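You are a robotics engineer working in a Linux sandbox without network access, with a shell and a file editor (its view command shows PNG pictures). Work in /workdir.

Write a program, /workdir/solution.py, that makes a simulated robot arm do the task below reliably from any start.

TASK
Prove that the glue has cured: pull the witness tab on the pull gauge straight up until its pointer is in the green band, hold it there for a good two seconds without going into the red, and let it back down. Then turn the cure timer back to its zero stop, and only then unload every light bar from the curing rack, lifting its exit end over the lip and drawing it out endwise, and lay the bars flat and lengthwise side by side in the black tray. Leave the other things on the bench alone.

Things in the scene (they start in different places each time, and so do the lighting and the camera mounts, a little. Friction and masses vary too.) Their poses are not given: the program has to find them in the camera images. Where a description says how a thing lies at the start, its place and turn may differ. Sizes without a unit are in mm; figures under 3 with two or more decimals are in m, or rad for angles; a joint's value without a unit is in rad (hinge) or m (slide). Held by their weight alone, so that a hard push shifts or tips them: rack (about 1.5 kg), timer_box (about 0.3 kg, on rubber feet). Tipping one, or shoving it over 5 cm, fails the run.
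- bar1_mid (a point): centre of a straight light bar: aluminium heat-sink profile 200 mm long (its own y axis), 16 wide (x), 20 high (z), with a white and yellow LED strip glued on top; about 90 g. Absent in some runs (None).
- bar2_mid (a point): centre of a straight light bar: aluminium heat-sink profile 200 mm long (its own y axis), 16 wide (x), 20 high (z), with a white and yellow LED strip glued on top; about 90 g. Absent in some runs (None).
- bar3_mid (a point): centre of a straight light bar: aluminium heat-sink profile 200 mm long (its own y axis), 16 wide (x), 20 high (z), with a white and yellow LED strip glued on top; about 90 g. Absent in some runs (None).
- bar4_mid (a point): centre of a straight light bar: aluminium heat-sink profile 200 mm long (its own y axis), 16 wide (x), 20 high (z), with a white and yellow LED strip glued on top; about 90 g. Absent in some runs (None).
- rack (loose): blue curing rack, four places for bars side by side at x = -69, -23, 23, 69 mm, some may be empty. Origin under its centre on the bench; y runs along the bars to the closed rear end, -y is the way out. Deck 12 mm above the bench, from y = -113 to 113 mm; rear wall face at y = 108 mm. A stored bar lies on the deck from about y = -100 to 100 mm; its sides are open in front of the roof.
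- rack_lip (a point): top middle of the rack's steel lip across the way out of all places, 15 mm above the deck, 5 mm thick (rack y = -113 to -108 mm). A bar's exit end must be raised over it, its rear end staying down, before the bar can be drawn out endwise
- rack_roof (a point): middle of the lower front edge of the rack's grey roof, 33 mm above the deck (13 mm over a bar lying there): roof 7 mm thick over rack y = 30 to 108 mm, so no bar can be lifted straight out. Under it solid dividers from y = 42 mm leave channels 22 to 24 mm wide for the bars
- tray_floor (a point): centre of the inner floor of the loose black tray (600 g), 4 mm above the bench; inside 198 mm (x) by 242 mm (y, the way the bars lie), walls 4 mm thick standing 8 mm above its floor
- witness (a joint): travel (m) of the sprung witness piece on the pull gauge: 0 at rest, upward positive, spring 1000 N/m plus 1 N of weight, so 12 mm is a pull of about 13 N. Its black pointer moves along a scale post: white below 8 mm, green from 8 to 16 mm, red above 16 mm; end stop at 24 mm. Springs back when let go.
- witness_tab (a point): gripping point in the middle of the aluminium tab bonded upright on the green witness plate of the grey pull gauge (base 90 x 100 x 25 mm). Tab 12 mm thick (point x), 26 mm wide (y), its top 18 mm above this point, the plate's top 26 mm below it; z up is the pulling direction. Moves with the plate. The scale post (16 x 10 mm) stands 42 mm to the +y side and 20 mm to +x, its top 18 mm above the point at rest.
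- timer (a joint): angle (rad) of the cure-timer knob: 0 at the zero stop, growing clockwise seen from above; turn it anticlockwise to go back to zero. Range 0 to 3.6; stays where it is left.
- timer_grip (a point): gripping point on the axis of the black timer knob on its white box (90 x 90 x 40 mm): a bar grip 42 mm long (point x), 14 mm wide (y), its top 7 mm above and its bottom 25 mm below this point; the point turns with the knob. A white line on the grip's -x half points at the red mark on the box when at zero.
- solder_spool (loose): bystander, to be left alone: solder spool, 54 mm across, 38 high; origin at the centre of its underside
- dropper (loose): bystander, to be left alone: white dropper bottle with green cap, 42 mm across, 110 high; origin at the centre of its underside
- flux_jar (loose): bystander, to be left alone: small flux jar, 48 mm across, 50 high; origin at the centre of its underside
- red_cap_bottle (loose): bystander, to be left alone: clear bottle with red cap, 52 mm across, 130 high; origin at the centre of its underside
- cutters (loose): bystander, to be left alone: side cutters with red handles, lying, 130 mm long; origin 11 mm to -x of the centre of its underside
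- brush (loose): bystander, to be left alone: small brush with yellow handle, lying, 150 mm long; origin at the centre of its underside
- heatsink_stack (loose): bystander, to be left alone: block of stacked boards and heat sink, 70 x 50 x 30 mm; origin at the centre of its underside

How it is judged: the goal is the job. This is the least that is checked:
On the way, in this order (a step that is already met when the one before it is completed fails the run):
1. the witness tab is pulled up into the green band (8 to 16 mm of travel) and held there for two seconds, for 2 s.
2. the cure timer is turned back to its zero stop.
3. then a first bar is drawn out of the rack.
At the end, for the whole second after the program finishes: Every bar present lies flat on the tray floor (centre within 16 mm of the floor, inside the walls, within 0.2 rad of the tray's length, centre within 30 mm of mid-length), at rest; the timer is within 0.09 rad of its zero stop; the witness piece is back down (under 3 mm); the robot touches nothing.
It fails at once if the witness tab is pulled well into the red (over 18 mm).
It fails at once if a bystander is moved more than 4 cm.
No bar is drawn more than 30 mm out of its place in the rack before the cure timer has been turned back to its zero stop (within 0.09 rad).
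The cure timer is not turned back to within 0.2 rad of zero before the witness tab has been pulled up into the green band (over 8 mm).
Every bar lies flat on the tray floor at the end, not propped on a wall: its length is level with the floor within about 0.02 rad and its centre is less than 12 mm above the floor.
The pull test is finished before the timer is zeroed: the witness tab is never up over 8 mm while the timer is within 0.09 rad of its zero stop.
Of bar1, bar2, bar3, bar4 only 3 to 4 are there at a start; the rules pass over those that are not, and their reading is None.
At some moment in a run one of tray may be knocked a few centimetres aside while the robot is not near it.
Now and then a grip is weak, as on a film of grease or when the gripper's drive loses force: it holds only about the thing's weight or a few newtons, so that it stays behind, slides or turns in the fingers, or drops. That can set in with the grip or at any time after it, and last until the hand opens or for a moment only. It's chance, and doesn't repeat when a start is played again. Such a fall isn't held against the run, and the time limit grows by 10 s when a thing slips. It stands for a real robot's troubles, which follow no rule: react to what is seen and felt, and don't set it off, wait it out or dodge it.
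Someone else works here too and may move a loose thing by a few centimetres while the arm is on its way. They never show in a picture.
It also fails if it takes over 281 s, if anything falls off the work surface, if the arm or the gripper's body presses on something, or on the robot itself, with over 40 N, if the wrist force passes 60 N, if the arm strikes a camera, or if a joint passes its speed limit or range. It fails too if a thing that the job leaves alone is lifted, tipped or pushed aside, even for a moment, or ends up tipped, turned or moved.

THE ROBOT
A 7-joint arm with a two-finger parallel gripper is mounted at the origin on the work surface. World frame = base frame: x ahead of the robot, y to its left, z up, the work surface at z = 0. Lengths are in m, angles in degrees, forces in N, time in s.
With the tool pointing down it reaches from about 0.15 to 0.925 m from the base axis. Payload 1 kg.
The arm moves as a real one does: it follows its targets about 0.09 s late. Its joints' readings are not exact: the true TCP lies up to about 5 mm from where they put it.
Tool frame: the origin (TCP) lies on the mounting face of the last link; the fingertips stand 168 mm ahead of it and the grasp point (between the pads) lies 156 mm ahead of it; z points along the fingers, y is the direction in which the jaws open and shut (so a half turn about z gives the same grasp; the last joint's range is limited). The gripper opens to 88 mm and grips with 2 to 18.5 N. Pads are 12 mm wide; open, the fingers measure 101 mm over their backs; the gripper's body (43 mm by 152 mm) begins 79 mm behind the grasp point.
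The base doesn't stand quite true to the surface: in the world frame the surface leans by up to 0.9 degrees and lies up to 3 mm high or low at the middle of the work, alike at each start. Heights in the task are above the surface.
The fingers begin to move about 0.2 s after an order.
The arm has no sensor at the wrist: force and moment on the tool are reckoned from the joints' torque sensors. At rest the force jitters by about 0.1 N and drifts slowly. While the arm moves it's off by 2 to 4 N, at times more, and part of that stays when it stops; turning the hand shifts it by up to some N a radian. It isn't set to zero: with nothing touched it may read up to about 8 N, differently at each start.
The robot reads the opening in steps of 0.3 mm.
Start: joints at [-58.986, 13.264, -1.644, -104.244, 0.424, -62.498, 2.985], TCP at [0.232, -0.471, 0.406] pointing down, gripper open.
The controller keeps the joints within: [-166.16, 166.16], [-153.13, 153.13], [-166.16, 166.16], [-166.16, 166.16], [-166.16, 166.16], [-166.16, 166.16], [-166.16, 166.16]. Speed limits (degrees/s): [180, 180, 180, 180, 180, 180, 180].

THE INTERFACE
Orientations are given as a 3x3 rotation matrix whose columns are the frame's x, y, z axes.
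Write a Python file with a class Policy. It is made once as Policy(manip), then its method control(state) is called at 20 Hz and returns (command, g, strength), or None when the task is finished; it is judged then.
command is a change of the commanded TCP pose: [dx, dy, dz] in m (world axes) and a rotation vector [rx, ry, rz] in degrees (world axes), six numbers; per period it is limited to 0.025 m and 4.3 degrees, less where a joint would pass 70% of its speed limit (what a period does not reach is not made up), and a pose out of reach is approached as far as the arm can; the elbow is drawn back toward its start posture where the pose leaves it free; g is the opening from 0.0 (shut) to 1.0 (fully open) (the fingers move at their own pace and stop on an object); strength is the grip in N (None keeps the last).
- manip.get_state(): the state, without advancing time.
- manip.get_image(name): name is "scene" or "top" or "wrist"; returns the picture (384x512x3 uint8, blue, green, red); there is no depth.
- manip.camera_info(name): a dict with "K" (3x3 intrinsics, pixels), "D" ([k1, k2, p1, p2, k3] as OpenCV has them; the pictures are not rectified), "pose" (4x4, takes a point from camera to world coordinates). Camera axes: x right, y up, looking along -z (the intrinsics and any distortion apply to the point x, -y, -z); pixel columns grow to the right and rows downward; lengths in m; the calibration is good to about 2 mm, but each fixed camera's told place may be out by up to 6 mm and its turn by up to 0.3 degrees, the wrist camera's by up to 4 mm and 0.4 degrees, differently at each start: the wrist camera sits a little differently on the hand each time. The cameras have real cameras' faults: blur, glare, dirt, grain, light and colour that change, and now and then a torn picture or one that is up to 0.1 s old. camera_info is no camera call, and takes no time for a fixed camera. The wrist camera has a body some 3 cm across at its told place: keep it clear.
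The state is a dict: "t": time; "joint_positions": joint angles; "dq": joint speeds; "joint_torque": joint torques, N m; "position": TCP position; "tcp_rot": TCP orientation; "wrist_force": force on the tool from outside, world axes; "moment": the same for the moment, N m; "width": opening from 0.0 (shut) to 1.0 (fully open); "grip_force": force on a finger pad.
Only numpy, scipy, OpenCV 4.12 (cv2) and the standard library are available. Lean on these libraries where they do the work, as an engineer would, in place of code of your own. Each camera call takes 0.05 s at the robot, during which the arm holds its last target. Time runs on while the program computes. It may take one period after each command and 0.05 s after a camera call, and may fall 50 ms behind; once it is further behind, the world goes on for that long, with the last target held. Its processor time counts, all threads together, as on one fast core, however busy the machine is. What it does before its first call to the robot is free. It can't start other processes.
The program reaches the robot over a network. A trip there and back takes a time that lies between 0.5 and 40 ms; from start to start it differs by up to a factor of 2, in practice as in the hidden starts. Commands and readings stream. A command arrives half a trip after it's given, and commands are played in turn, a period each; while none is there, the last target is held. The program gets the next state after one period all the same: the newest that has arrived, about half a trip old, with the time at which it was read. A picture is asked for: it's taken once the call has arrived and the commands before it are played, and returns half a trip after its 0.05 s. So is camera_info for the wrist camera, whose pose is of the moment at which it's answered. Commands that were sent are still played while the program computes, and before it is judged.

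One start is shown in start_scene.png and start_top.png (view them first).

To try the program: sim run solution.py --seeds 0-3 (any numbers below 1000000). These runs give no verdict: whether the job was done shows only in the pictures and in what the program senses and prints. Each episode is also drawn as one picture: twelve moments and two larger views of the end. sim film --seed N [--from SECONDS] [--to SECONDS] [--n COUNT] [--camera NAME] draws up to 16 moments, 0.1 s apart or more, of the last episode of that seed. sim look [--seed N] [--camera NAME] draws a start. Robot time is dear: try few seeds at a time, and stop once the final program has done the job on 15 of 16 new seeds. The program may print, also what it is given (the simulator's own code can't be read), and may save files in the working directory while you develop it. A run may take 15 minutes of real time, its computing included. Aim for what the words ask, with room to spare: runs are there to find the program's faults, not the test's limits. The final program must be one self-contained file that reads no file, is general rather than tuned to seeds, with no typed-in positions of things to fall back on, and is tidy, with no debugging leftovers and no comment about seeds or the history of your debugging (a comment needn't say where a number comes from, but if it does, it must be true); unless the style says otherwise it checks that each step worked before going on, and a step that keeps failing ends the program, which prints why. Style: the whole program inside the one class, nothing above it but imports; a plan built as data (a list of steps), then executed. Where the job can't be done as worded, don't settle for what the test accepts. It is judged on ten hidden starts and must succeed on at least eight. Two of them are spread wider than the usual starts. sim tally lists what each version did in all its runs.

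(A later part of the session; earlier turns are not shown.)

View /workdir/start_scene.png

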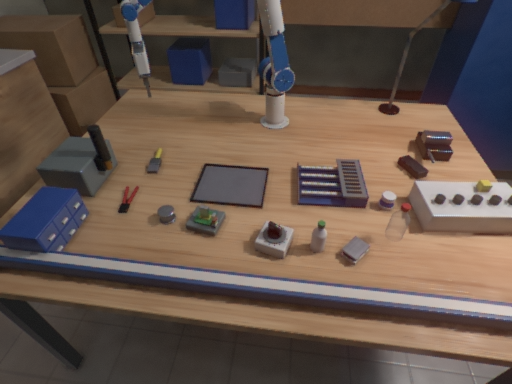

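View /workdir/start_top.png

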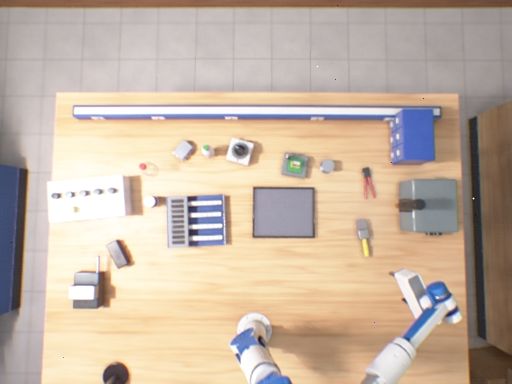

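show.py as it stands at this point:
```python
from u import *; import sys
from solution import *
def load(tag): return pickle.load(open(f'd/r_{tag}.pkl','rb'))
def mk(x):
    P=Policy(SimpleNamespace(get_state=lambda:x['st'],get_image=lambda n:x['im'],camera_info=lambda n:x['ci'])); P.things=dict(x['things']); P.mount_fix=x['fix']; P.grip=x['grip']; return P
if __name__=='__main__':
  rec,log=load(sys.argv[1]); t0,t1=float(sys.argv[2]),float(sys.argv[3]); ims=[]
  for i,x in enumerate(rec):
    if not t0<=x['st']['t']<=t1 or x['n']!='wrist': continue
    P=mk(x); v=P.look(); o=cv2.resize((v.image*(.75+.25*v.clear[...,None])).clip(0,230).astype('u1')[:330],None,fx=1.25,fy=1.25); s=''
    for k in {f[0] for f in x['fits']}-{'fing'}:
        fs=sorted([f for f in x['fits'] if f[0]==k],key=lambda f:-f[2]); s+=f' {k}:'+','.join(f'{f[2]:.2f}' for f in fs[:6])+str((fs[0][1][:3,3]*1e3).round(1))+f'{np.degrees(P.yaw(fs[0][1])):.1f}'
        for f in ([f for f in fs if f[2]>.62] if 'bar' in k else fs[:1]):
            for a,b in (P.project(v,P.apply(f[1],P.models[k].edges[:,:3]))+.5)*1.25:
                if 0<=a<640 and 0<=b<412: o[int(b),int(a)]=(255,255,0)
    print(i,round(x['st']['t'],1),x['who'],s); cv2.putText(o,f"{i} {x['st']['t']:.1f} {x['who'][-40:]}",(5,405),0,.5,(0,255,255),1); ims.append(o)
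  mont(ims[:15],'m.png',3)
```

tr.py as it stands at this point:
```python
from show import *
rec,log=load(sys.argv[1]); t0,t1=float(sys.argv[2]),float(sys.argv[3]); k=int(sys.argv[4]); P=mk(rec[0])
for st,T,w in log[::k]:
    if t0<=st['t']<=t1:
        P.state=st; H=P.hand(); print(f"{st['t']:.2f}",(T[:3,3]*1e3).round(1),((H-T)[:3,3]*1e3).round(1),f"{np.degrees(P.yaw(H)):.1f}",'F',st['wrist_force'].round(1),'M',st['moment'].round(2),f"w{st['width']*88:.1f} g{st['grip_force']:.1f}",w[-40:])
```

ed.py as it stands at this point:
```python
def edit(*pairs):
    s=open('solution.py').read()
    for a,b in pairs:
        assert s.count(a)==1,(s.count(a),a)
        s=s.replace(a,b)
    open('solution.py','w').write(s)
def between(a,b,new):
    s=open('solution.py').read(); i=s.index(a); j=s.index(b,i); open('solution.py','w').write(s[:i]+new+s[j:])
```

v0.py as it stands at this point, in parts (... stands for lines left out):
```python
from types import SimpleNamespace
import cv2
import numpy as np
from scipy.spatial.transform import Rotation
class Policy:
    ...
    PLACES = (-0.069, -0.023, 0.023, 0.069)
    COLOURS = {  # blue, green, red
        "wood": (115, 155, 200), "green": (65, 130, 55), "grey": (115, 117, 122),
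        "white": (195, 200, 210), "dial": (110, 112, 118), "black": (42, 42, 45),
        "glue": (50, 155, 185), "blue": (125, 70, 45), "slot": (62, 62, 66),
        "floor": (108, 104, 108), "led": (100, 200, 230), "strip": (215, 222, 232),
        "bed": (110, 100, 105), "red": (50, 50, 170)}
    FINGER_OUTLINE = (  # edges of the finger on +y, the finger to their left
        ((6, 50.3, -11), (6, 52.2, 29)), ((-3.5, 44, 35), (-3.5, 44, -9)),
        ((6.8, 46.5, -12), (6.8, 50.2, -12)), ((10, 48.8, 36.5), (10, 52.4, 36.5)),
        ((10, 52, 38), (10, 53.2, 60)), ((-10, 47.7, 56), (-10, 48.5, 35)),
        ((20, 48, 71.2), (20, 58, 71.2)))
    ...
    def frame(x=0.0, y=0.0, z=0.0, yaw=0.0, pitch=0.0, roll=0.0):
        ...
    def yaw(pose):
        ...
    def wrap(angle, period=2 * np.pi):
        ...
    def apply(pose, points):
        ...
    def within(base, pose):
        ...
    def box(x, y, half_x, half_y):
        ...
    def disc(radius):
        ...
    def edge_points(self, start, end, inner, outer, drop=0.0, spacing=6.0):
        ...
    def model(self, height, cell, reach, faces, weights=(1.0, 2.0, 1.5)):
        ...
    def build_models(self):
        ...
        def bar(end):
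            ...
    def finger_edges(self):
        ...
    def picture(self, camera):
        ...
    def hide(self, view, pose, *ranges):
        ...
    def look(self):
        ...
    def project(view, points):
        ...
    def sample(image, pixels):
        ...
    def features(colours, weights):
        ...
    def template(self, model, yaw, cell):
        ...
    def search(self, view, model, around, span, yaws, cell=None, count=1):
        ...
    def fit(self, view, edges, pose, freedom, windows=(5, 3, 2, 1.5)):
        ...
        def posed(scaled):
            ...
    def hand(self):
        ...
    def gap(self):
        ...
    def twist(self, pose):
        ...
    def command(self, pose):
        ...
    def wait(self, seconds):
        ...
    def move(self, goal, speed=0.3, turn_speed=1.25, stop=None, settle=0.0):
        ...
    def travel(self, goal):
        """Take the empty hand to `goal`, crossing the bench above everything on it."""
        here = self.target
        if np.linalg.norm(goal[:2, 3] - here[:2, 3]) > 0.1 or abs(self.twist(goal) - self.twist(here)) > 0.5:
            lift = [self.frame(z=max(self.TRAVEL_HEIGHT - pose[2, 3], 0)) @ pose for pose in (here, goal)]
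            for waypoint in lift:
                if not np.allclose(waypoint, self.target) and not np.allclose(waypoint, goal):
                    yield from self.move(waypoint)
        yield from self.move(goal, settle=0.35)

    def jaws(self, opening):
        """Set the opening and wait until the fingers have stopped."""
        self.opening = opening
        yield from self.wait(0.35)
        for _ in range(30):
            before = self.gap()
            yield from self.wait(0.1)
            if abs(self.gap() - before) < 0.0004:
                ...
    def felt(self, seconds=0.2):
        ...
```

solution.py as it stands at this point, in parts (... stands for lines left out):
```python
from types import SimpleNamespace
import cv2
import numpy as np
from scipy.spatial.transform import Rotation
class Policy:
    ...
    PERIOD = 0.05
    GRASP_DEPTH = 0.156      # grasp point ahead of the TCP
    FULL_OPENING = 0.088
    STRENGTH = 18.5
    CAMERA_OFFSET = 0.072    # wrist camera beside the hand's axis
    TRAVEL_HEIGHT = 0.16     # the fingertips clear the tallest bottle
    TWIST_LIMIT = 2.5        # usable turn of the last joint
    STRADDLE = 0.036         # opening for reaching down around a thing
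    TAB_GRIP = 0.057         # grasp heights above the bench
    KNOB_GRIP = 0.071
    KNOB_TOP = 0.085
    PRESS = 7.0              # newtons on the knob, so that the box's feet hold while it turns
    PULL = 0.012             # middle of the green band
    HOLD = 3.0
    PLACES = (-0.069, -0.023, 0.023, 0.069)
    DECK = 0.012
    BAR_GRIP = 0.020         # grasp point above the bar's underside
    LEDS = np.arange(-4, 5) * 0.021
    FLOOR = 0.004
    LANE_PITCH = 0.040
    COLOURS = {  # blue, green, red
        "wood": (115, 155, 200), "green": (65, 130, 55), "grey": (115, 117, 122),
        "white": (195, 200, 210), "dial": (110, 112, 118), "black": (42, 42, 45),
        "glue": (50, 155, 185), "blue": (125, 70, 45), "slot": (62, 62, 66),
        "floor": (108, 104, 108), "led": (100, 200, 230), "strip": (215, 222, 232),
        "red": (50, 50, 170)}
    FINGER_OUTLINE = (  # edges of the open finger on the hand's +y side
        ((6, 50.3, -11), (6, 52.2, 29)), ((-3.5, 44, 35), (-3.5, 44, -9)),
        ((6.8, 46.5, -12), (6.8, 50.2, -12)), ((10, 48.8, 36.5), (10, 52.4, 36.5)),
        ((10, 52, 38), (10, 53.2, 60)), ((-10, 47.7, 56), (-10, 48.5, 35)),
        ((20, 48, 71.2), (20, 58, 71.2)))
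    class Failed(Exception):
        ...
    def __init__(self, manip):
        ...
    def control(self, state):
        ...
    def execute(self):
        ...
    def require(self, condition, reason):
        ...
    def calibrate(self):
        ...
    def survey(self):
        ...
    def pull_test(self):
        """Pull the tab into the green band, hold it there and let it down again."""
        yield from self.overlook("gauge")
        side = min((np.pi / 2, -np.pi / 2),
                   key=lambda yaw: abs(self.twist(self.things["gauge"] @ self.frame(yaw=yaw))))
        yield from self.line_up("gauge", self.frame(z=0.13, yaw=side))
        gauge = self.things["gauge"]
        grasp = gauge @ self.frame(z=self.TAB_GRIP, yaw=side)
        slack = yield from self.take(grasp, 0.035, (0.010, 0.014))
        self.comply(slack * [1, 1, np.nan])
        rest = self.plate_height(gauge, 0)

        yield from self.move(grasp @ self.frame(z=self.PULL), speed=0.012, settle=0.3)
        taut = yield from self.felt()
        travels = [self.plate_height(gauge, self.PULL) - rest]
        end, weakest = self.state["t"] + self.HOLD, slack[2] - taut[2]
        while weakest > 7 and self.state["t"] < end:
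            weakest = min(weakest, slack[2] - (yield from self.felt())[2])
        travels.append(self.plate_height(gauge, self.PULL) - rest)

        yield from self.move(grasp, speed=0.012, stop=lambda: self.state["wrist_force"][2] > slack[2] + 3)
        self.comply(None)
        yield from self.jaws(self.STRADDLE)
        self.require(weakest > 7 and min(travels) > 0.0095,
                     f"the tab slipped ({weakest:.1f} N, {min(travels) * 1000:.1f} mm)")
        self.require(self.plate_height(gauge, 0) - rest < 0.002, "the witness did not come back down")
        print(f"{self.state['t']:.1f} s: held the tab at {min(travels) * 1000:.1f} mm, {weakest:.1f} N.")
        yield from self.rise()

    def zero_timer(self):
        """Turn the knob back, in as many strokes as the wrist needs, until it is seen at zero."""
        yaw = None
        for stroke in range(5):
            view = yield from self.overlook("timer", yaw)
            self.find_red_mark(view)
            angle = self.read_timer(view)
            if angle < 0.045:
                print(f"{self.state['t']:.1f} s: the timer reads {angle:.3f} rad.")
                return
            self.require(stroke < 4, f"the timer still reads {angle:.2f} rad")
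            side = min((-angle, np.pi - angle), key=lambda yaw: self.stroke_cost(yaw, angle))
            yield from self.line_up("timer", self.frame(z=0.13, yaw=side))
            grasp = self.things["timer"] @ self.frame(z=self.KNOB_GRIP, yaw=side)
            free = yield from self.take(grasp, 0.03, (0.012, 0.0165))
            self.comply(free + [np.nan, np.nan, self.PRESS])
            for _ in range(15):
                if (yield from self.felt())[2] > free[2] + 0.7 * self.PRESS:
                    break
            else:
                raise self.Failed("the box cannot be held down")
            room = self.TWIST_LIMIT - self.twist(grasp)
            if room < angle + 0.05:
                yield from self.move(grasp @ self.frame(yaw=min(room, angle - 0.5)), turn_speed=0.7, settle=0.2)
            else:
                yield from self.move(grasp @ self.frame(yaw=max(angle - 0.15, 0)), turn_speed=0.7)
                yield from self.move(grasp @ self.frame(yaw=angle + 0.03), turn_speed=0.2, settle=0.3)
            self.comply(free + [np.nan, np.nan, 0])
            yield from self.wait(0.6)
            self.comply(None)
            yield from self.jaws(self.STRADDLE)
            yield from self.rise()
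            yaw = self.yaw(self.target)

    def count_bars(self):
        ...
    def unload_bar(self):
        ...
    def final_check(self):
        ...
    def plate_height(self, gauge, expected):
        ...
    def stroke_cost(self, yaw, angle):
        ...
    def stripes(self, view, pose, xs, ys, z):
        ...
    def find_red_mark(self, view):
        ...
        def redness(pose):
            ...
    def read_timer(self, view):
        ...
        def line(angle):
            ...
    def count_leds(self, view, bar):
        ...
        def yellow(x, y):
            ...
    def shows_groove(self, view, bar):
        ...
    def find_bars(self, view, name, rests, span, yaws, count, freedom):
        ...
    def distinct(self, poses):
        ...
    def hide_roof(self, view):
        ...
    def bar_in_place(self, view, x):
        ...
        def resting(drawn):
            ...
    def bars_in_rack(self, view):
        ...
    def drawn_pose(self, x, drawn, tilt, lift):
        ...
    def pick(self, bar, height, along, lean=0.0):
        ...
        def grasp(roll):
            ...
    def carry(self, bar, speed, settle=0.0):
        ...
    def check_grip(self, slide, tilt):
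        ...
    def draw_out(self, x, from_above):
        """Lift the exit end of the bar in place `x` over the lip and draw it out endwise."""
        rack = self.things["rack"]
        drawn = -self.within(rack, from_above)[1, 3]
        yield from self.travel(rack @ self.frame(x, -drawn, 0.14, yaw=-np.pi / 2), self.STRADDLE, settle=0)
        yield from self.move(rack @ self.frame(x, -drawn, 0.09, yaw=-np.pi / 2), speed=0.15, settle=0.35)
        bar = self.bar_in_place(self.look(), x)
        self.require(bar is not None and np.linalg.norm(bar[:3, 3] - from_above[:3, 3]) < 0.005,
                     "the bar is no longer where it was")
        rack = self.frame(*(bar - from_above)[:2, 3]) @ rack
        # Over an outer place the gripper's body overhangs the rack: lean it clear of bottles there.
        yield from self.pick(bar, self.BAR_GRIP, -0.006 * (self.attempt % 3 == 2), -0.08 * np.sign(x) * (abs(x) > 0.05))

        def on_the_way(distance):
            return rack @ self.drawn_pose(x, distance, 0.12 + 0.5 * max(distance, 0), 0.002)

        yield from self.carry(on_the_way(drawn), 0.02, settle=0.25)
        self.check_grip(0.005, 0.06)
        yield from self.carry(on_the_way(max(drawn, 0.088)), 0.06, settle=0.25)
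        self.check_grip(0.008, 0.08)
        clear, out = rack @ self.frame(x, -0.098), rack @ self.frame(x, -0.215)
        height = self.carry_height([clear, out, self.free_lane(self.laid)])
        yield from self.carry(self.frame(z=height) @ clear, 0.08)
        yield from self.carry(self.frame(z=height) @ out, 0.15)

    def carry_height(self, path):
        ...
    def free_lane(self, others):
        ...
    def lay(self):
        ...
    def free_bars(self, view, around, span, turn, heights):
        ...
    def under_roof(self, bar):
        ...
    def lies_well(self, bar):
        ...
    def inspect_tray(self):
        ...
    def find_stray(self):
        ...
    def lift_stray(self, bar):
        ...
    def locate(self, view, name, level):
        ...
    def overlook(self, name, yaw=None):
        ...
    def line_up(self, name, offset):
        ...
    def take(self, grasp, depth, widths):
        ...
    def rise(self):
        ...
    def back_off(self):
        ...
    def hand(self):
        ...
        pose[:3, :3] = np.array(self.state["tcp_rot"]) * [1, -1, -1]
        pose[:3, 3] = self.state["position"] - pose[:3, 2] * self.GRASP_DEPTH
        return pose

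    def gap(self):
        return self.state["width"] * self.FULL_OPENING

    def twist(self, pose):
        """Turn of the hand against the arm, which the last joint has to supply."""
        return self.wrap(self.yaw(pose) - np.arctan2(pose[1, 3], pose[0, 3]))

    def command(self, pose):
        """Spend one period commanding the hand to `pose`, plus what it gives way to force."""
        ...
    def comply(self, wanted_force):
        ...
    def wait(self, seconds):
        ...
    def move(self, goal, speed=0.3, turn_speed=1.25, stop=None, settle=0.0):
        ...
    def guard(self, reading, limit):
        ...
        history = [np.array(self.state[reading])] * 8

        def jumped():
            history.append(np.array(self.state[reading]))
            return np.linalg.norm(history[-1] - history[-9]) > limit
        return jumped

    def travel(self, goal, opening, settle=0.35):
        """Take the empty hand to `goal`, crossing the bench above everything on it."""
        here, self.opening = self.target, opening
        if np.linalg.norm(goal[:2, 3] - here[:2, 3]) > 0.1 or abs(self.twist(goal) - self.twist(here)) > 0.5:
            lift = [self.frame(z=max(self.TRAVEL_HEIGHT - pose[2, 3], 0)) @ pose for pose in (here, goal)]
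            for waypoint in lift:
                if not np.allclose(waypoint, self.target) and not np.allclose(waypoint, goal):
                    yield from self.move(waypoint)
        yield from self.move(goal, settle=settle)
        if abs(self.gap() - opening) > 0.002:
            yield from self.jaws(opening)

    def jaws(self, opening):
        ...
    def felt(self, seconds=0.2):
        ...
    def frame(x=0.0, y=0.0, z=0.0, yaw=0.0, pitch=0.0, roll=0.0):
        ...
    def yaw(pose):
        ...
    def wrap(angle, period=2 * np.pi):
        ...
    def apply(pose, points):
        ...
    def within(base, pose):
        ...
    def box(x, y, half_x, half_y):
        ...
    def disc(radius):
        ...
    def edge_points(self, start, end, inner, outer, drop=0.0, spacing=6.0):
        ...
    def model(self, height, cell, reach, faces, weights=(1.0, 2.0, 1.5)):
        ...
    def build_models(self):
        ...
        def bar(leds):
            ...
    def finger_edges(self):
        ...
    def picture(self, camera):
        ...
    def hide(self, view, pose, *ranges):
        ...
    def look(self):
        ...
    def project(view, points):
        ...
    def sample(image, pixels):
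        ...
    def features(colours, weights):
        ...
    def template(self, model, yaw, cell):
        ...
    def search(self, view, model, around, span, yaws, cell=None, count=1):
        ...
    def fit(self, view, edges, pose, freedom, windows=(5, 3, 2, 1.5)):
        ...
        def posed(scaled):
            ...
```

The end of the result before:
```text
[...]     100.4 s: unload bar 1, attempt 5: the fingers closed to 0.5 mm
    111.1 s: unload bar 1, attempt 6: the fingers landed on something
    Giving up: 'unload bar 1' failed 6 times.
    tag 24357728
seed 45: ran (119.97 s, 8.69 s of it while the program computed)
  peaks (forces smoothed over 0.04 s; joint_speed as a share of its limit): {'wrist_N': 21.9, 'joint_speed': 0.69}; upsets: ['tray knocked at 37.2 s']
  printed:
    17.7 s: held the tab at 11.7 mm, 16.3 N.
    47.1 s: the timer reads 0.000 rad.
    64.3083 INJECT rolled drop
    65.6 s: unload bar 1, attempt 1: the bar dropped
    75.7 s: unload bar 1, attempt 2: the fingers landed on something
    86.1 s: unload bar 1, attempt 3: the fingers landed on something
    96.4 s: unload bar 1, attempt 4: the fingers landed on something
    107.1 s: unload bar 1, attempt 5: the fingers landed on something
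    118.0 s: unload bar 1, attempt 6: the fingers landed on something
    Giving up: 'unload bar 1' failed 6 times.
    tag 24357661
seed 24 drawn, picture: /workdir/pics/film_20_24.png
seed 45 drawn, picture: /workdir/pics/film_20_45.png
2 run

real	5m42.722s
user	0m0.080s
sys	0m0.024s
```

```bash
cd /workdir; python3 show.py 24357728 58 100; cp m.png m1.png; python3 show.py 24357661 68 86; python3 tr.py 24357661 73 76 3;python3 tr.py 24357728 65.5 67.5 3
```

View /workdir/m1.png

View /workdir/m.png

```text
18 58.4 unload_bar/overlook/look  bar end:1.00,1.00,1.00,1.00,0.05,0.00[475.6 223.7  14.3]0.6 rack:0.90,0.88,0.40[498.6 223.5   2.4]0.9
19 60.6 unload_bar/inspect_tray/overlook/look  tray:0.78,0.42,0.42[ 431.2 -125.2    1.5]10.1
20 61.6 unload_bar/inspect_tray/overlook/look  bar side:0.45,0.43,0.42,0.41,0.40,0.40[524.2 -89.7  -5.1]9.4 tray:0.82,0.49,0.49[ 431.4 -125.2    1.6]10.2
21 62.8 unload_bar/find_stray/look  bar:1.00,1.00,1.00,1.00,1.00,1.00[427.4 -80.6   9.7]39.1 bar side:0.50,0.49,0.48,0.46,0.45,0.44[ 514.8 -111.1   36. ]9.5
22 65.2 unload_bar/lift_stray/look  bar:1.00,1.00[425.8 -80.    8.4]39.3
23 70.3 unload_bar/overlook/look  bar end:1.00,1.00,1.00,1.00,0.30,0.05[475.3 222.1  13.4]0.7 rack:0.90,0.90,0.48[498.7 222.2   1.4]1.1
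24 72.4 unload_bar/inspect_tray/overlook/look  bar side:0.45,0.44,0.42,0.41,0.40,0.40[ 530.8 -129.5   -2.9]9.8 tray:0.82,0.47,0.47[ 431.7 -124.8    1.6]10.2
25 73.6 unload_bar/find_stray/look  bar:1.00,1.00,1.00,1.00,1.00,1.00[427.4 -80.4  10.2]39.2 bar side:0.53,0.50,0.49,0.49,0.49,0.47[ 347.9 -140.5   38.1]10.2
26 75.8 unload_bar/lift_stray/look  bar:1.00,1.00[426.  -80.2   8.5]39.1
27 80.9 unload_bar/overlook/look  bar end:1.00,1.00,1.00,1.00,0.05,0.00[475.5 223.5  14. ]0.7 rack:0.91,0.89,0.34[498.5 223.5   2. ]0.9
28 83.1 unload_bar/inspect_tray/overlook/look  bar side:0.49,0.47,0.41,0.40,0.39,0.39[ 339.8 -156.2    3.8]10.1 tray:0.85,0.48,0.47[ 431.  -124.4    3.1]10.2
29 84.2 unload_bar/find_stray/look  bar:1.00,1.00,1.00,1.00,1.00,1.00[427.3 -80.5   9.8]39.2 bar side:0.51,0.49,0.49,0.49,0.46,0.45[ 347.6 -141.2   37.1]10.2
30 86.5 unload_bar/lift_stray/look  bar:1.00,1.00[425.7 -79.9   8.3]39.2
31 91.7 unload_bar/overlook/look  bar end:1.00,1.00,1.00,1.00,0.30,0.05[475.3 222.1  13.4]0.8 rack:0.91,0.90,0.44[498.7 222.2   1.4]1.1
32 93.8 unload_bar/inspect_tray/overlook/look  bar side:0.45,0.45,0.43,0.43,0.42,0.40[ 341.8 -155.8    6.4]9.9 tray:0.82,0.48,0.48[ 431.7 -124.9    1.8]10.1
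33 95.0 unload_bar/find_stray/look  bar:1.00,1.00,1.00,1.00,1.00,1.00[427.3 -80.6  10.2]39.2 bar side:0.50,0.50,0.50,0.49,0.49,0.49[ 528.3 -127.     3.2]10.2
34 97.2 unload_bar/lift_stray/look  bar:1.00,1.00[425.9 -80.    8.4]39.1
20 68.5 unload_bar/overlook/look  rack:0.97,0.97,0.65[488.7 213.    2.5]5.2 bar end:1.00,1.00,1.00,1.00,0.05,0.05[465.3 211.8  14.5]5.1
21 70.7 unload_bar/inspect_tray/overlook/look  tray:0.89,0.46,0.45[ 464.3 -175.9    1.6]1.8 bar side:0.45,0.45,0.26,0.23[ 369.2 -170.9    9. ]2.1
22 72.0 unload_bar/find_stray/look  bar:1.00,1.00,1.00,1.00,1.00,1.00[415.  -98.1  11.2]26.9 bar side:0.36,0.33,0.27,0.25[ 370.1 -171.6   31.9]1.9
23 74.2 unload_bar/lift_stray/look  bar:1.00,1.00[413.7 -98.1  10.9]27.0
24 78.8 unload_bar/overlook/look  rack:0.99,0.66,0.46[488.4 211.6   1.8]5.1 bar end:1.00,1.00,1.00,1.00,0.05,0.00[465.3 210.1  13.9]5.1
25 81.0 unload_bar/inspect_tray/overlook/look  tray:0.93,0.47,0.47[ 464.4 -176.7    1.2]1.8 bar side:0.47,0.45,0.33,0.29[ 557.  -165.8    8.8]2.0
26 82.4 unload_bar/find_stray/look  bar:1.00,1.00,1.00,1.00,1.00,1.00[415.1 -97.9  11.1]26.9 bar side:0.46,0.45,0.30,0.26,0.24[ 373.1 -170.5   29.3]2.0
27 84.5 unload_bar/lift_stray/look  bar:1.00,1.00[413.7 -98.1  10.9]26.9
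73.12 [415.8 -84.  167.4] [ -1.7 -17.6   3.1] -71.8 F [ 1.  -1.1 -1.4] M [ 0.08  0.33 -0.19] w51.0 g0.0 unload_bar/lift_stray/travel/move
73.28 [415.  -96.6 160.7] [ -4.4 -28.3  -3.8] -64.5 F [ 2.2 -0.8 -0.8] M [ 0.    0.34 -0.08] w36.7 g0.0 unload_bar/lift_stray/travel/move
73.42 [414.9 -98.  156.5] [ -5.7 -38.4  -6. ] -60.8 F [ 1.3 -1.9 -0.4] M [ 0.07  0.19 -0.34] w36.0 g0.0 unload_bar/lift_stray/travel/move
73.58 [414.9 -98.  149.4] [ -4.2 -40.5  -2.4] -60.2 F [ 1.2 -1.5  0.5] M [ 0.09  0.   -0.29] w36.0 g0.0 unload_bar/lift_stray/travel/move
73.72 [414.9 -98.  142.3] [ -5.1 -40.8  -2.8] -60.3 F [ 0.8 -1.6  1. ] M [ 0.1  -0.11 -0.29] w36.0 g0.0 unload_bar/lift_stray/travel/move
73.88 [414.9 -98.  141.1] [ -5.8 -40.6  -8.7] -60.3 F [ 2.  -2.9 -0.3] M [ 0.18  0.15 -0.57] w36.0 g0.0 unload_bar/lift_stray/travel/move/wait
74.03 [414.9 -98.  141.1] [ -6.  -40.4 -10. ] -60.3 F [ 1.7 -1.8 -0.4] M [ 0.11  0.17 -0.4 ] w36.0 g0.0 unload_bar/lift_stray/travel/move/wait
74.17 [414.9 -98.  139.2] [ -6.2 -40.3  -8. ] -60.3 F [ 1.8 -2.  -0.2] M [ 0.11  0.2  -0.39] w36.0 g0.0 unload_bar/lift_stray/pick/take/move
74.38 [414.9 -98.4 123.7] [ -4.9 -40.    5.2] -60.2 F [ 1.3 -2.8 -0. ] M [ 0.16  0.23 -0.53] w36.0 g0.0 unload_bar/lift_stray/pick/take/move
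74.53 [414.8 -98.8 106.2] [ -5.4 -40.1   6.7] -60.3 F [ 1.4 -3.  -0.5] M [ 0.17  0.2  -0.62] w36.0 g0.0 unload_bar/lift_stray/pick/take/move
74.68 [414.7 -99.2  88.8] [ -6.2 -40.4   5.9] -60.4 F [ 2.5 -2.6 -0.3] M [ 0.14  0.24 -0.53] w36.0 g0.0 unload_bar/lift_stray/pick/take/move
74.83 [414.7 -99.6  71.3] [ -6.  -40.2   6.1] -60.4 F [ 1.3 -1.7 -0.4] M [ 0.08  0.15 -0.34] w36.0 g0.0 unload_bar/lift_stray/pick/take/move
74.98 [ 414.6 -100.    55.8] [ -5.9 -40.2   4.3] -60.4 F [ 1.  -2.4  0.4] M [ 0.14 -0.06 -0.48] w36.0 g0.0 unload_bar/lift_stray/pick/take/move
75.13 [ 414.6 -100.    53.9] [ -6.4 -40.3  -8.4] -60.4 F [ 2.3 -2.1  0.4] M [ 0.11 -0.02 -0.44] w36.0 g0.0 nload_bar/lift_stray/pick/take/move/wait
75.28 [414.6 -99.9  52. ] [ -6.2 -40.5  -8.4] -60.4 F [ 2.5 -2.5 -0.2] M [ 0.12  0.19 -0.52] w36.0 g0.0 unload_bar/lift_stray/pick/take/move
75.43 [414.5 -99.7  48.3] [ -5.3 -41.   -5.6] -60.4 F [ 1.2 -2.2 -0.4] M [ 0.1   0.17 -0.42] w36.0 g0.0 unload_bar/lift_stray/pick/take/move
75.58 [414.4 -99.6  44.6] [ -5.7 -41.   -5.8] -60.5 F [ 2.6 -3.   4. ] M [ 0.3   0.11 -0.58] w36.0 g2.3 unload_bar/lift_stray/pick/take/move
75.73 [414.5 -99.7  53.8] [ -5.3 -40.7 -15.3] -60.4 F [ 0.  -2.  12.8] M [ 0.71  0.24 -0.5 ] w36.0 g6.1 back_off/rise/move
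75.88 [414.5 -99.7  75.8] [ -7.7 -39.  -31.9] -60.4 F [ 2.3 -2.3 -4. ] M [ 0.08  0.82 -0.47] w36.0 g0.0 back_off/rise/move
65.58 [427.1 -80.8  98.3] [-10.8 -50.5   3.2] -45.5 F [-0.2 -1.   2.9] M [0.28 0.26 0.12] w36.0 g0.0 unload_bar/lift_stray/pick/take/move
65.73 [427.  -80.9  80.5] [-10.7 -50.2   3. ] -45.5 F [-0.2 -1.6  3.6] M [0.4  0.37 0.16] w36.0 g0.0 unload_bar/lift_stray/pick/take/move
65.88 [426.9 -80.9  62.8] [-10.6 -50.2   3.2] -45.5 F [-0.  -0.7  2.2] M [0.2  0.2  0.07] w36.0 g0.0 unload_bar/lift_stray/pick/take/move
66.03 [426.9 -81.   50.9] [-10.6 -50.2  -2.6] -45.5 F [-0.3 -1.9  2.3] M [0.2  0.21 0.21] w36.0 g0.0 unload_bar/lift_stray/pick/take/move
66.18 [426.9 -81.   50.9] [-11.3 -50.1 -12.4] -45.5 F [-1.3 -2.5  2.3] M [0.2  0.25 0.39] w36.0 g0.0 nload_bar/lift_stray/pick/take/move/wait
66.33 [426.8 -80.9  47.8] [-10.6 -50.4  -9.4] -45.5 F [-1.6 -2.4  2. ] M [0.16 0.23 0.41] w36.0 g0.0 unload_bar/lift_stray/pick/take/move
66.48 [426.7 -80.8  44.1] [-10.1 -50.4  -8. ] -45.5 F [-1.2 -1.2  2.4] M [0.24 0.26 0.28] w36.0 g0.0 unload_bar/lift_stray/pick/take/move
66.63 [426.6 -80.7  40.4] [-10.3 -50.2  -8.4] -45.5 F [-1.4 -0.8  3.4] M [0.35 0.33 0.22] w36.0 g0.0 unload_bar/lift_stray/pick/take/move
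66.78 [426.5 -80.6  36.7] [-10.4 -50.2  -8.6] -45.5 F [-0.5 -0.8  2.5] M [0.27 0.25 0.14] w36.0 g0.0 unload_bar/lift_stray/pick/take/move
66.93 [426.4 -80.5  33. ] [-10.5 -50.2  -8.6] -45.5 F [-1.3 -0.4  3.4] M [0.36 0.35 0.18] w36.0 g0.0 unload_bar/lift_stray/pick/take/move
67.08 [426.3 -80.4  29.3] [-10.5 -50.3  -8.6] -45.5 F [-0.5 -1.2  3.3] M [0.34 0.31 0.16] w36.0 g0.0 unload_bar/lift_stray/pick/take/move
67.23 [426.4 -80.4  33.7] [-10.6 -50.2 -15.3] -45.5 F [-3.8 -0.4 22.3] M [0.77 1.02 0.34] w36.0 g9.2 back_off/rise/move
67.38 [426.4 -80.4  51.4] [-12.  -49.3 -29.4] -45.5 F [-0.8 -2.3  0.1] M [-0.01  0.06  0.3 ] w36.0 g0.0 back_off/rise/move
```

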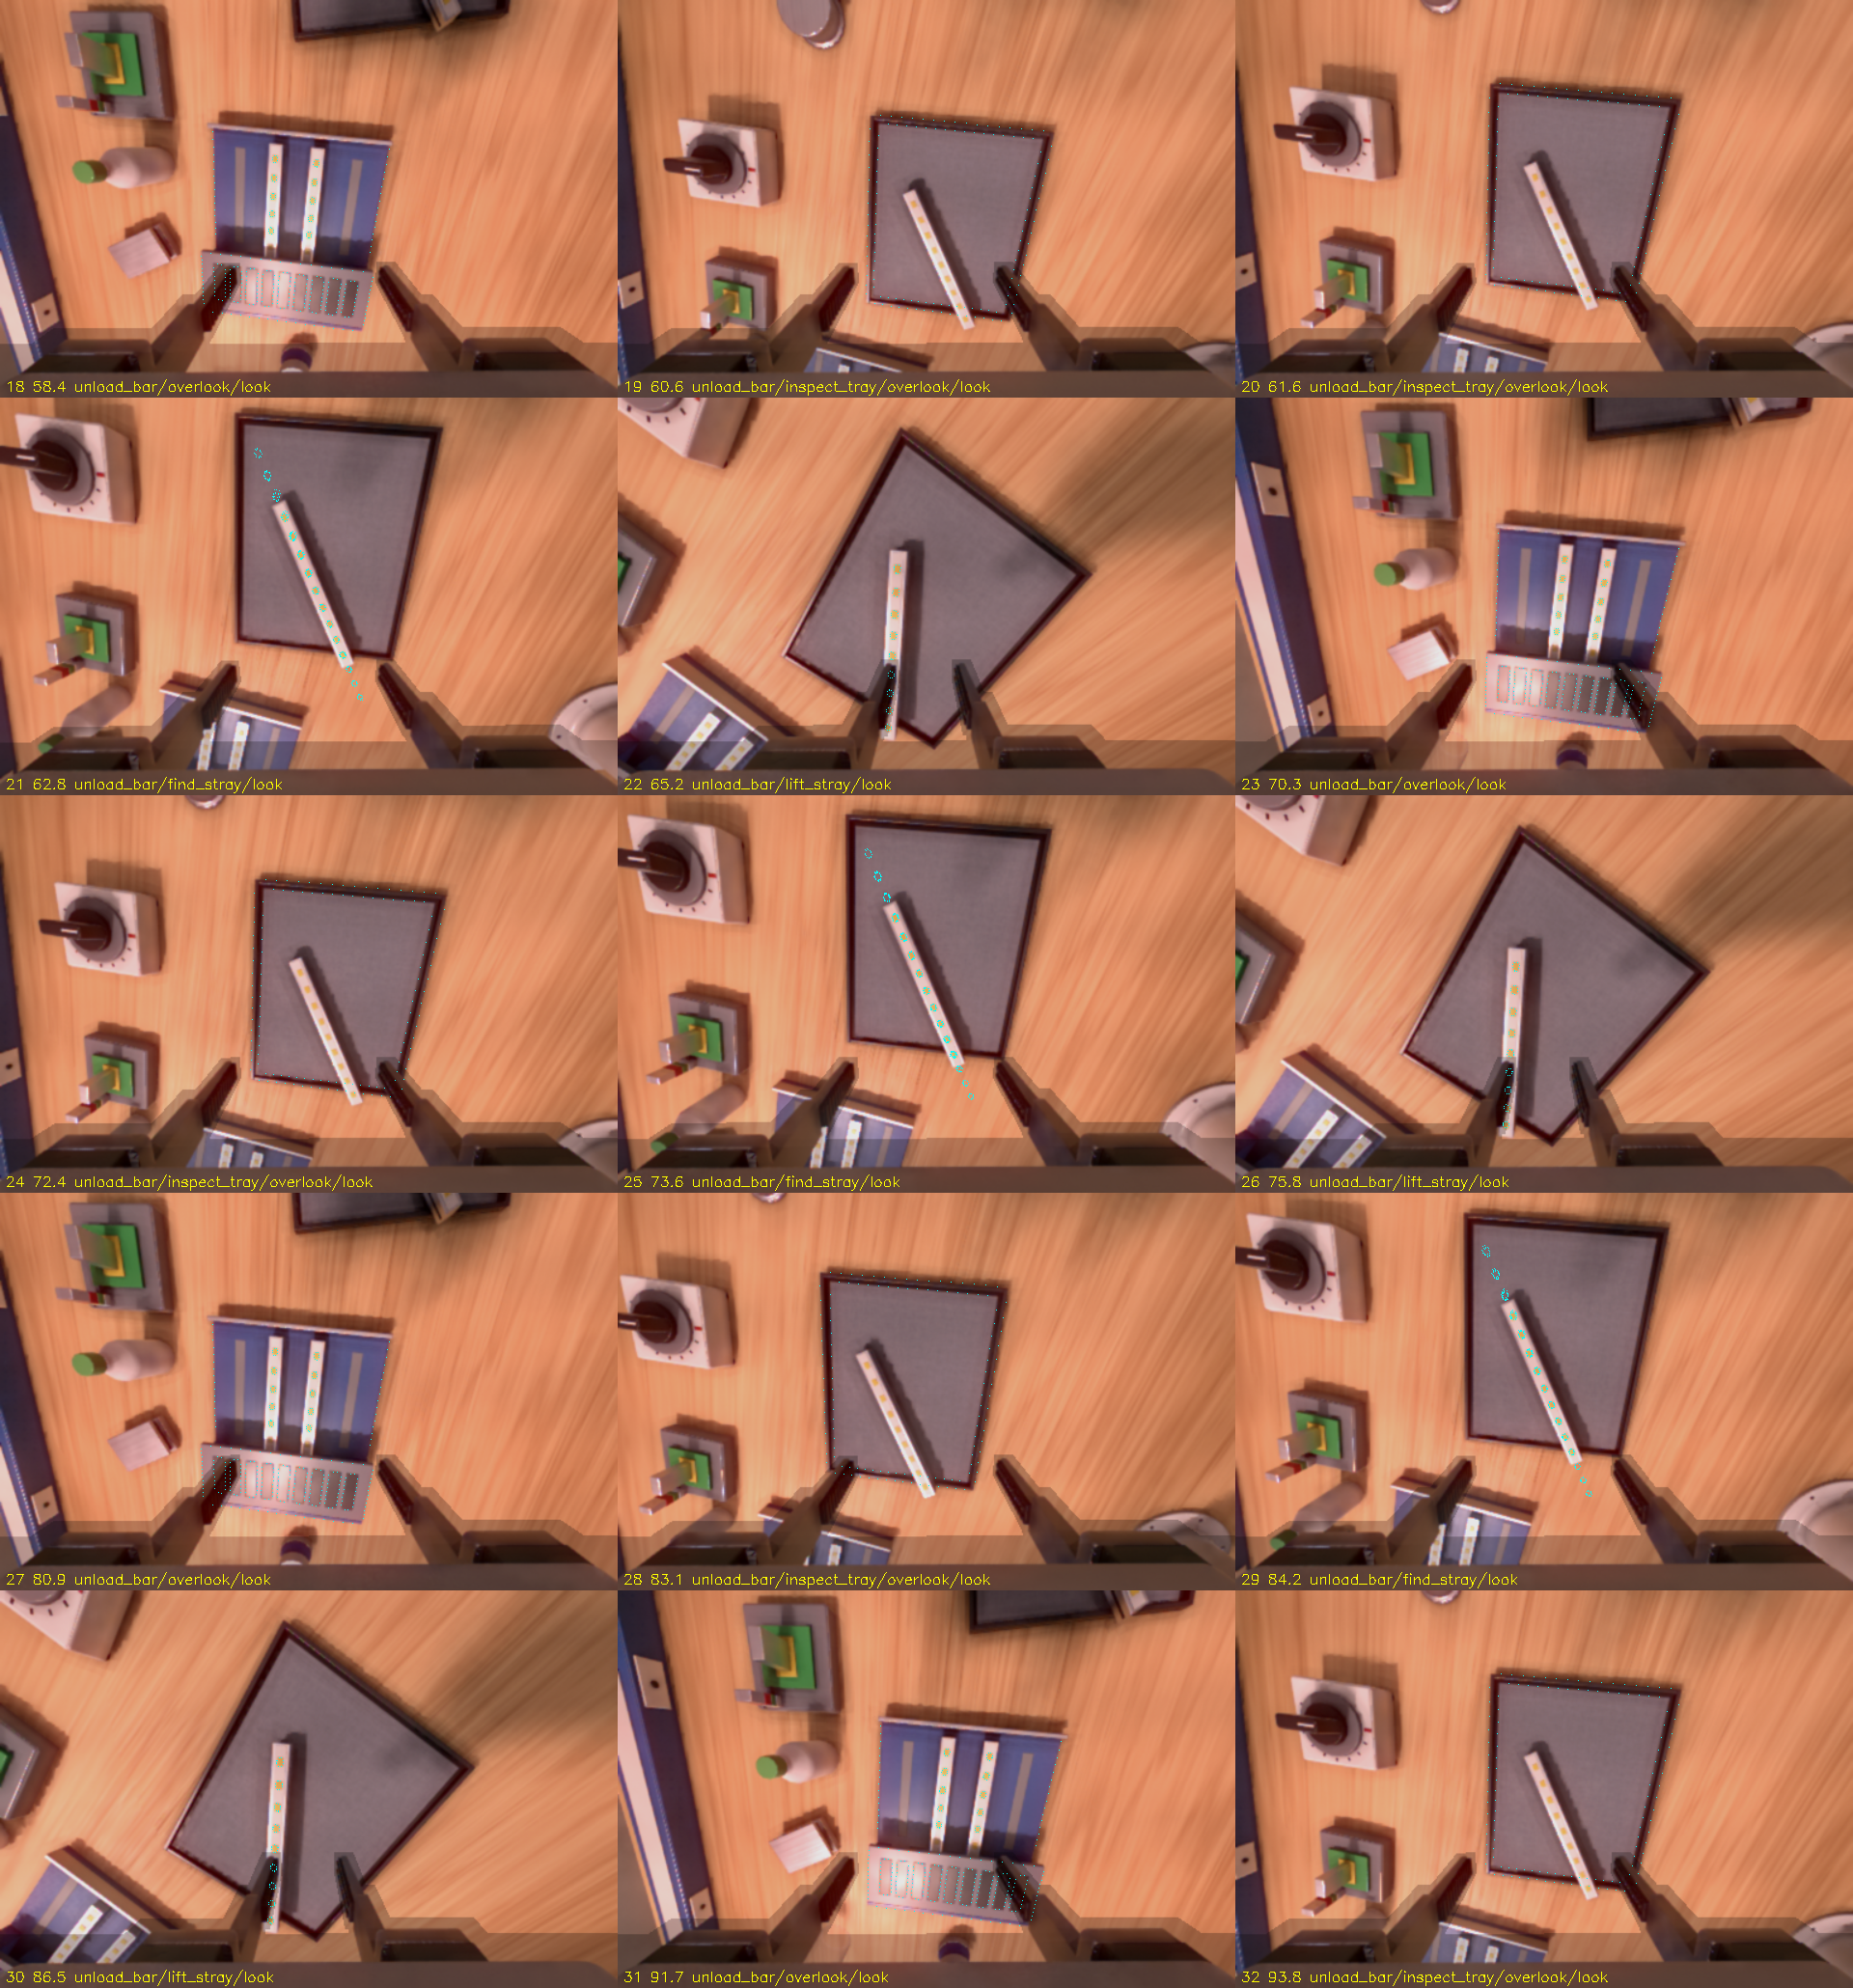

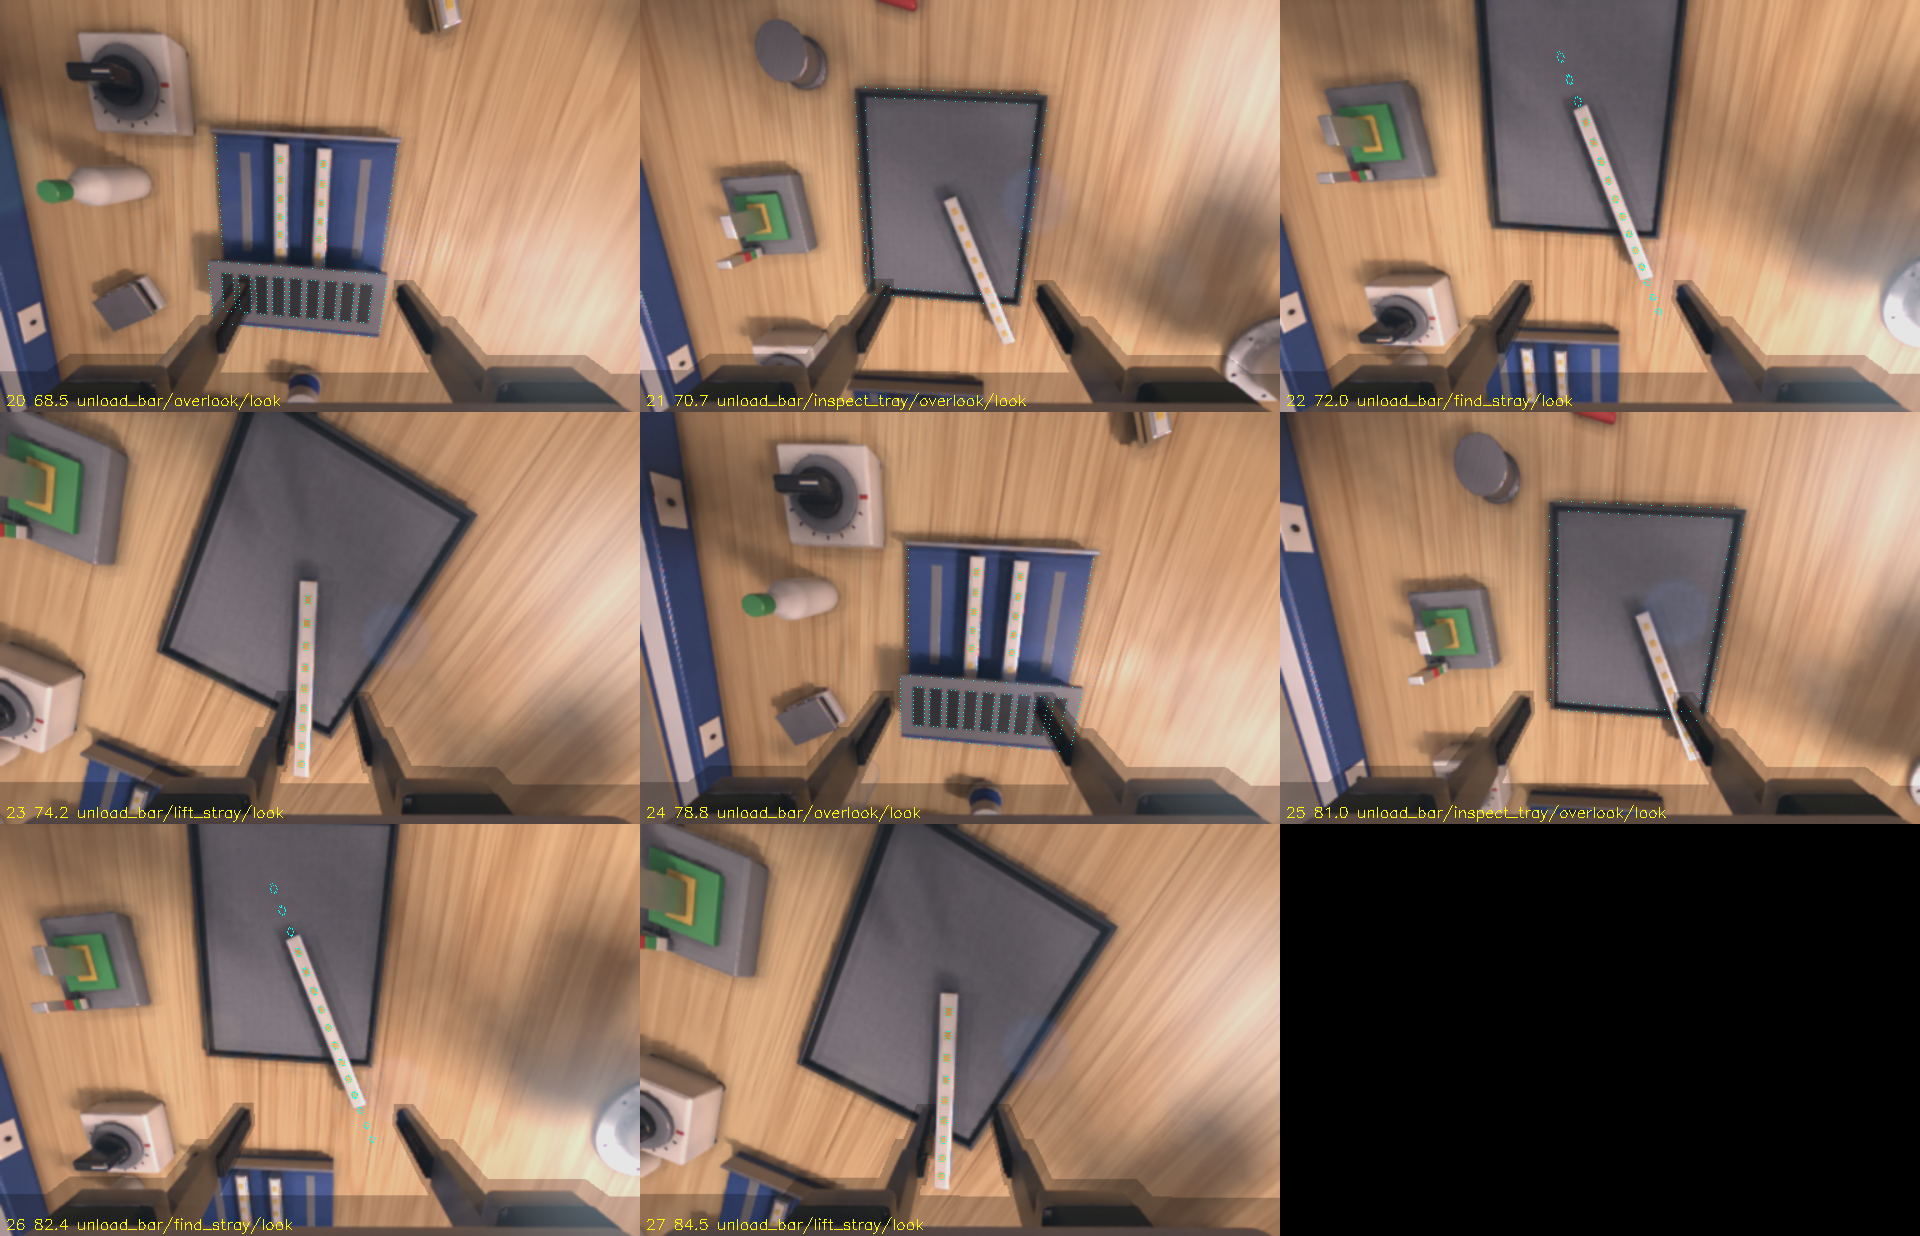

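```bash
cd /workdir; python3 - <<'E'
from ed import *
edit(("    def travel(self, goal, opening, settle=0.35):","    def travel(self, goal, opening):"),
('''        yield from self.move(goal, settle=settle)
''','''        yield from self.move(goal, settle=0.35)
        for _ in range(3):
            if self.at_target():
                break
            yield from self.wait(0.5)
            if not self.at_target():  # the controller cut some commands short
                self.target = self.sent = self.hand()
                yield from self.move(goal, speed=0.1, turn_speed=0.4, settle=0.5)
        self.require(self.at_target(), "the arm does not reach its goal")
'''),
('''    def twist(''','''    def at_target(self):
        error = self.within(self.target, self.hand())
        return np.linalg.norm(error[:3, 3]) < 0.003 and Rotation.from_matrix(error[:3, :3]).magnitude() < 0.01

    def twist('''),
("self.STRADDLE, settle=0)","self.STRADDLE)"))
E
sed -i 's/yield from super().carry(p@s.frame(yaw=(.5,-.15,.05)\[n\],roll=-.6),speed,.2)/yield from super().carry(p,speed,0); yield from s.move(p@s.frame(yaw=(.4,-.15,.05)[n],roll=-.8)@np.linalg.inv(s.grip),.1,.35,settle=.2); s.last_bar=p/' inj2.txt; python3 mkdev.py inj2.txt; time sim run dev.py --seeds 24,45
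```

```text
seed 24: ran (128.68 s, 3.23 s of it while the program computed)
  peaks (forces smoothed over 0.04 s; joint_speed as a share of its limit): {'wrist_N': 14.29, 'joint_speed': 0.7}; upsets: ['tray was moved 35 mm at 2.6 s', 'tray knocked at 44.7 s']
  printed:
    18.1 s: held the tab at 11.6 mm, 15.2 N.
    36.6 s: the timer reads -0.013 rad.
    55.6 INJECT rolled drop
    56.9 s: unload bar 1, attempt 1: the bar dropped
    93.2333 INJECT rolled drop
    94.5 s: unload bar 2, attempt 1: the bar dropped
    103.0 s: unload bar 2, attempt 2: the arm does not reach its goal
    109.1 s: unload bar 2, attempt 3: the arm does not reach its goal
    115.1 s: unload bar 2, attempt 4: the arm does not reach its goal
    121.2 s: unload bar 2, attempt 5: the arm does not reach its goal
    127.3 s: unload bar 2, attempt 6: the arm does not reach its goal
    Giving up: 'unload bar 2' failed 6 times.
    tag 24745171
seed 45: ran (260.33 s, 56.18 s of it while the program computed)
  peaks (forces smoothed over 0.04 s; joint_speed as a share of its limit): {'wrist_N': 15.35, 'joint_speed': 0.7}; upsets: ['tray knocked at 37.2 s']
  printed:
    17.5 s: held the tab at 11.7 mm, 16.4 N.
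    47.0 s: the timer reads 0.007 rad.
    66.3083 INJECT rolled drop
    67.6 s: unload bar 1, attempt 1: the bar dropped
    105.125 INJECT rolled drop
    106.4 s: unload bar 2, attempt 1: the bar dropped
    142.4917 INJECT rolled drop
    143.8 s: unload bar 3, attempt 1: the bar dropped
    173.5 s: unload bar 3, attempt 2: the bar is not seen lying well in the tray
    201.4 s: unload bar 3, attempt 3: the bar is not seen lying well in the tray
    216.6 s: unload bar 3, attempt 4: a bar is missing
    234.4 s: unload bar 3, attempt 5: a bar is missing
    254.4 s: unload bar 3, attempt 6: a bar is missing
    Giving up: 'unload bar 3' failed 6 times.
    tag 24745257
seed 24 drawn, picture: /workdir/pics/film_22_24.png
seed 45 drawn, picture: /workdir/pics/film_22_45.png
2 run

real	11m36.500s
user	0m0.064s
sys	0m0.020s
```

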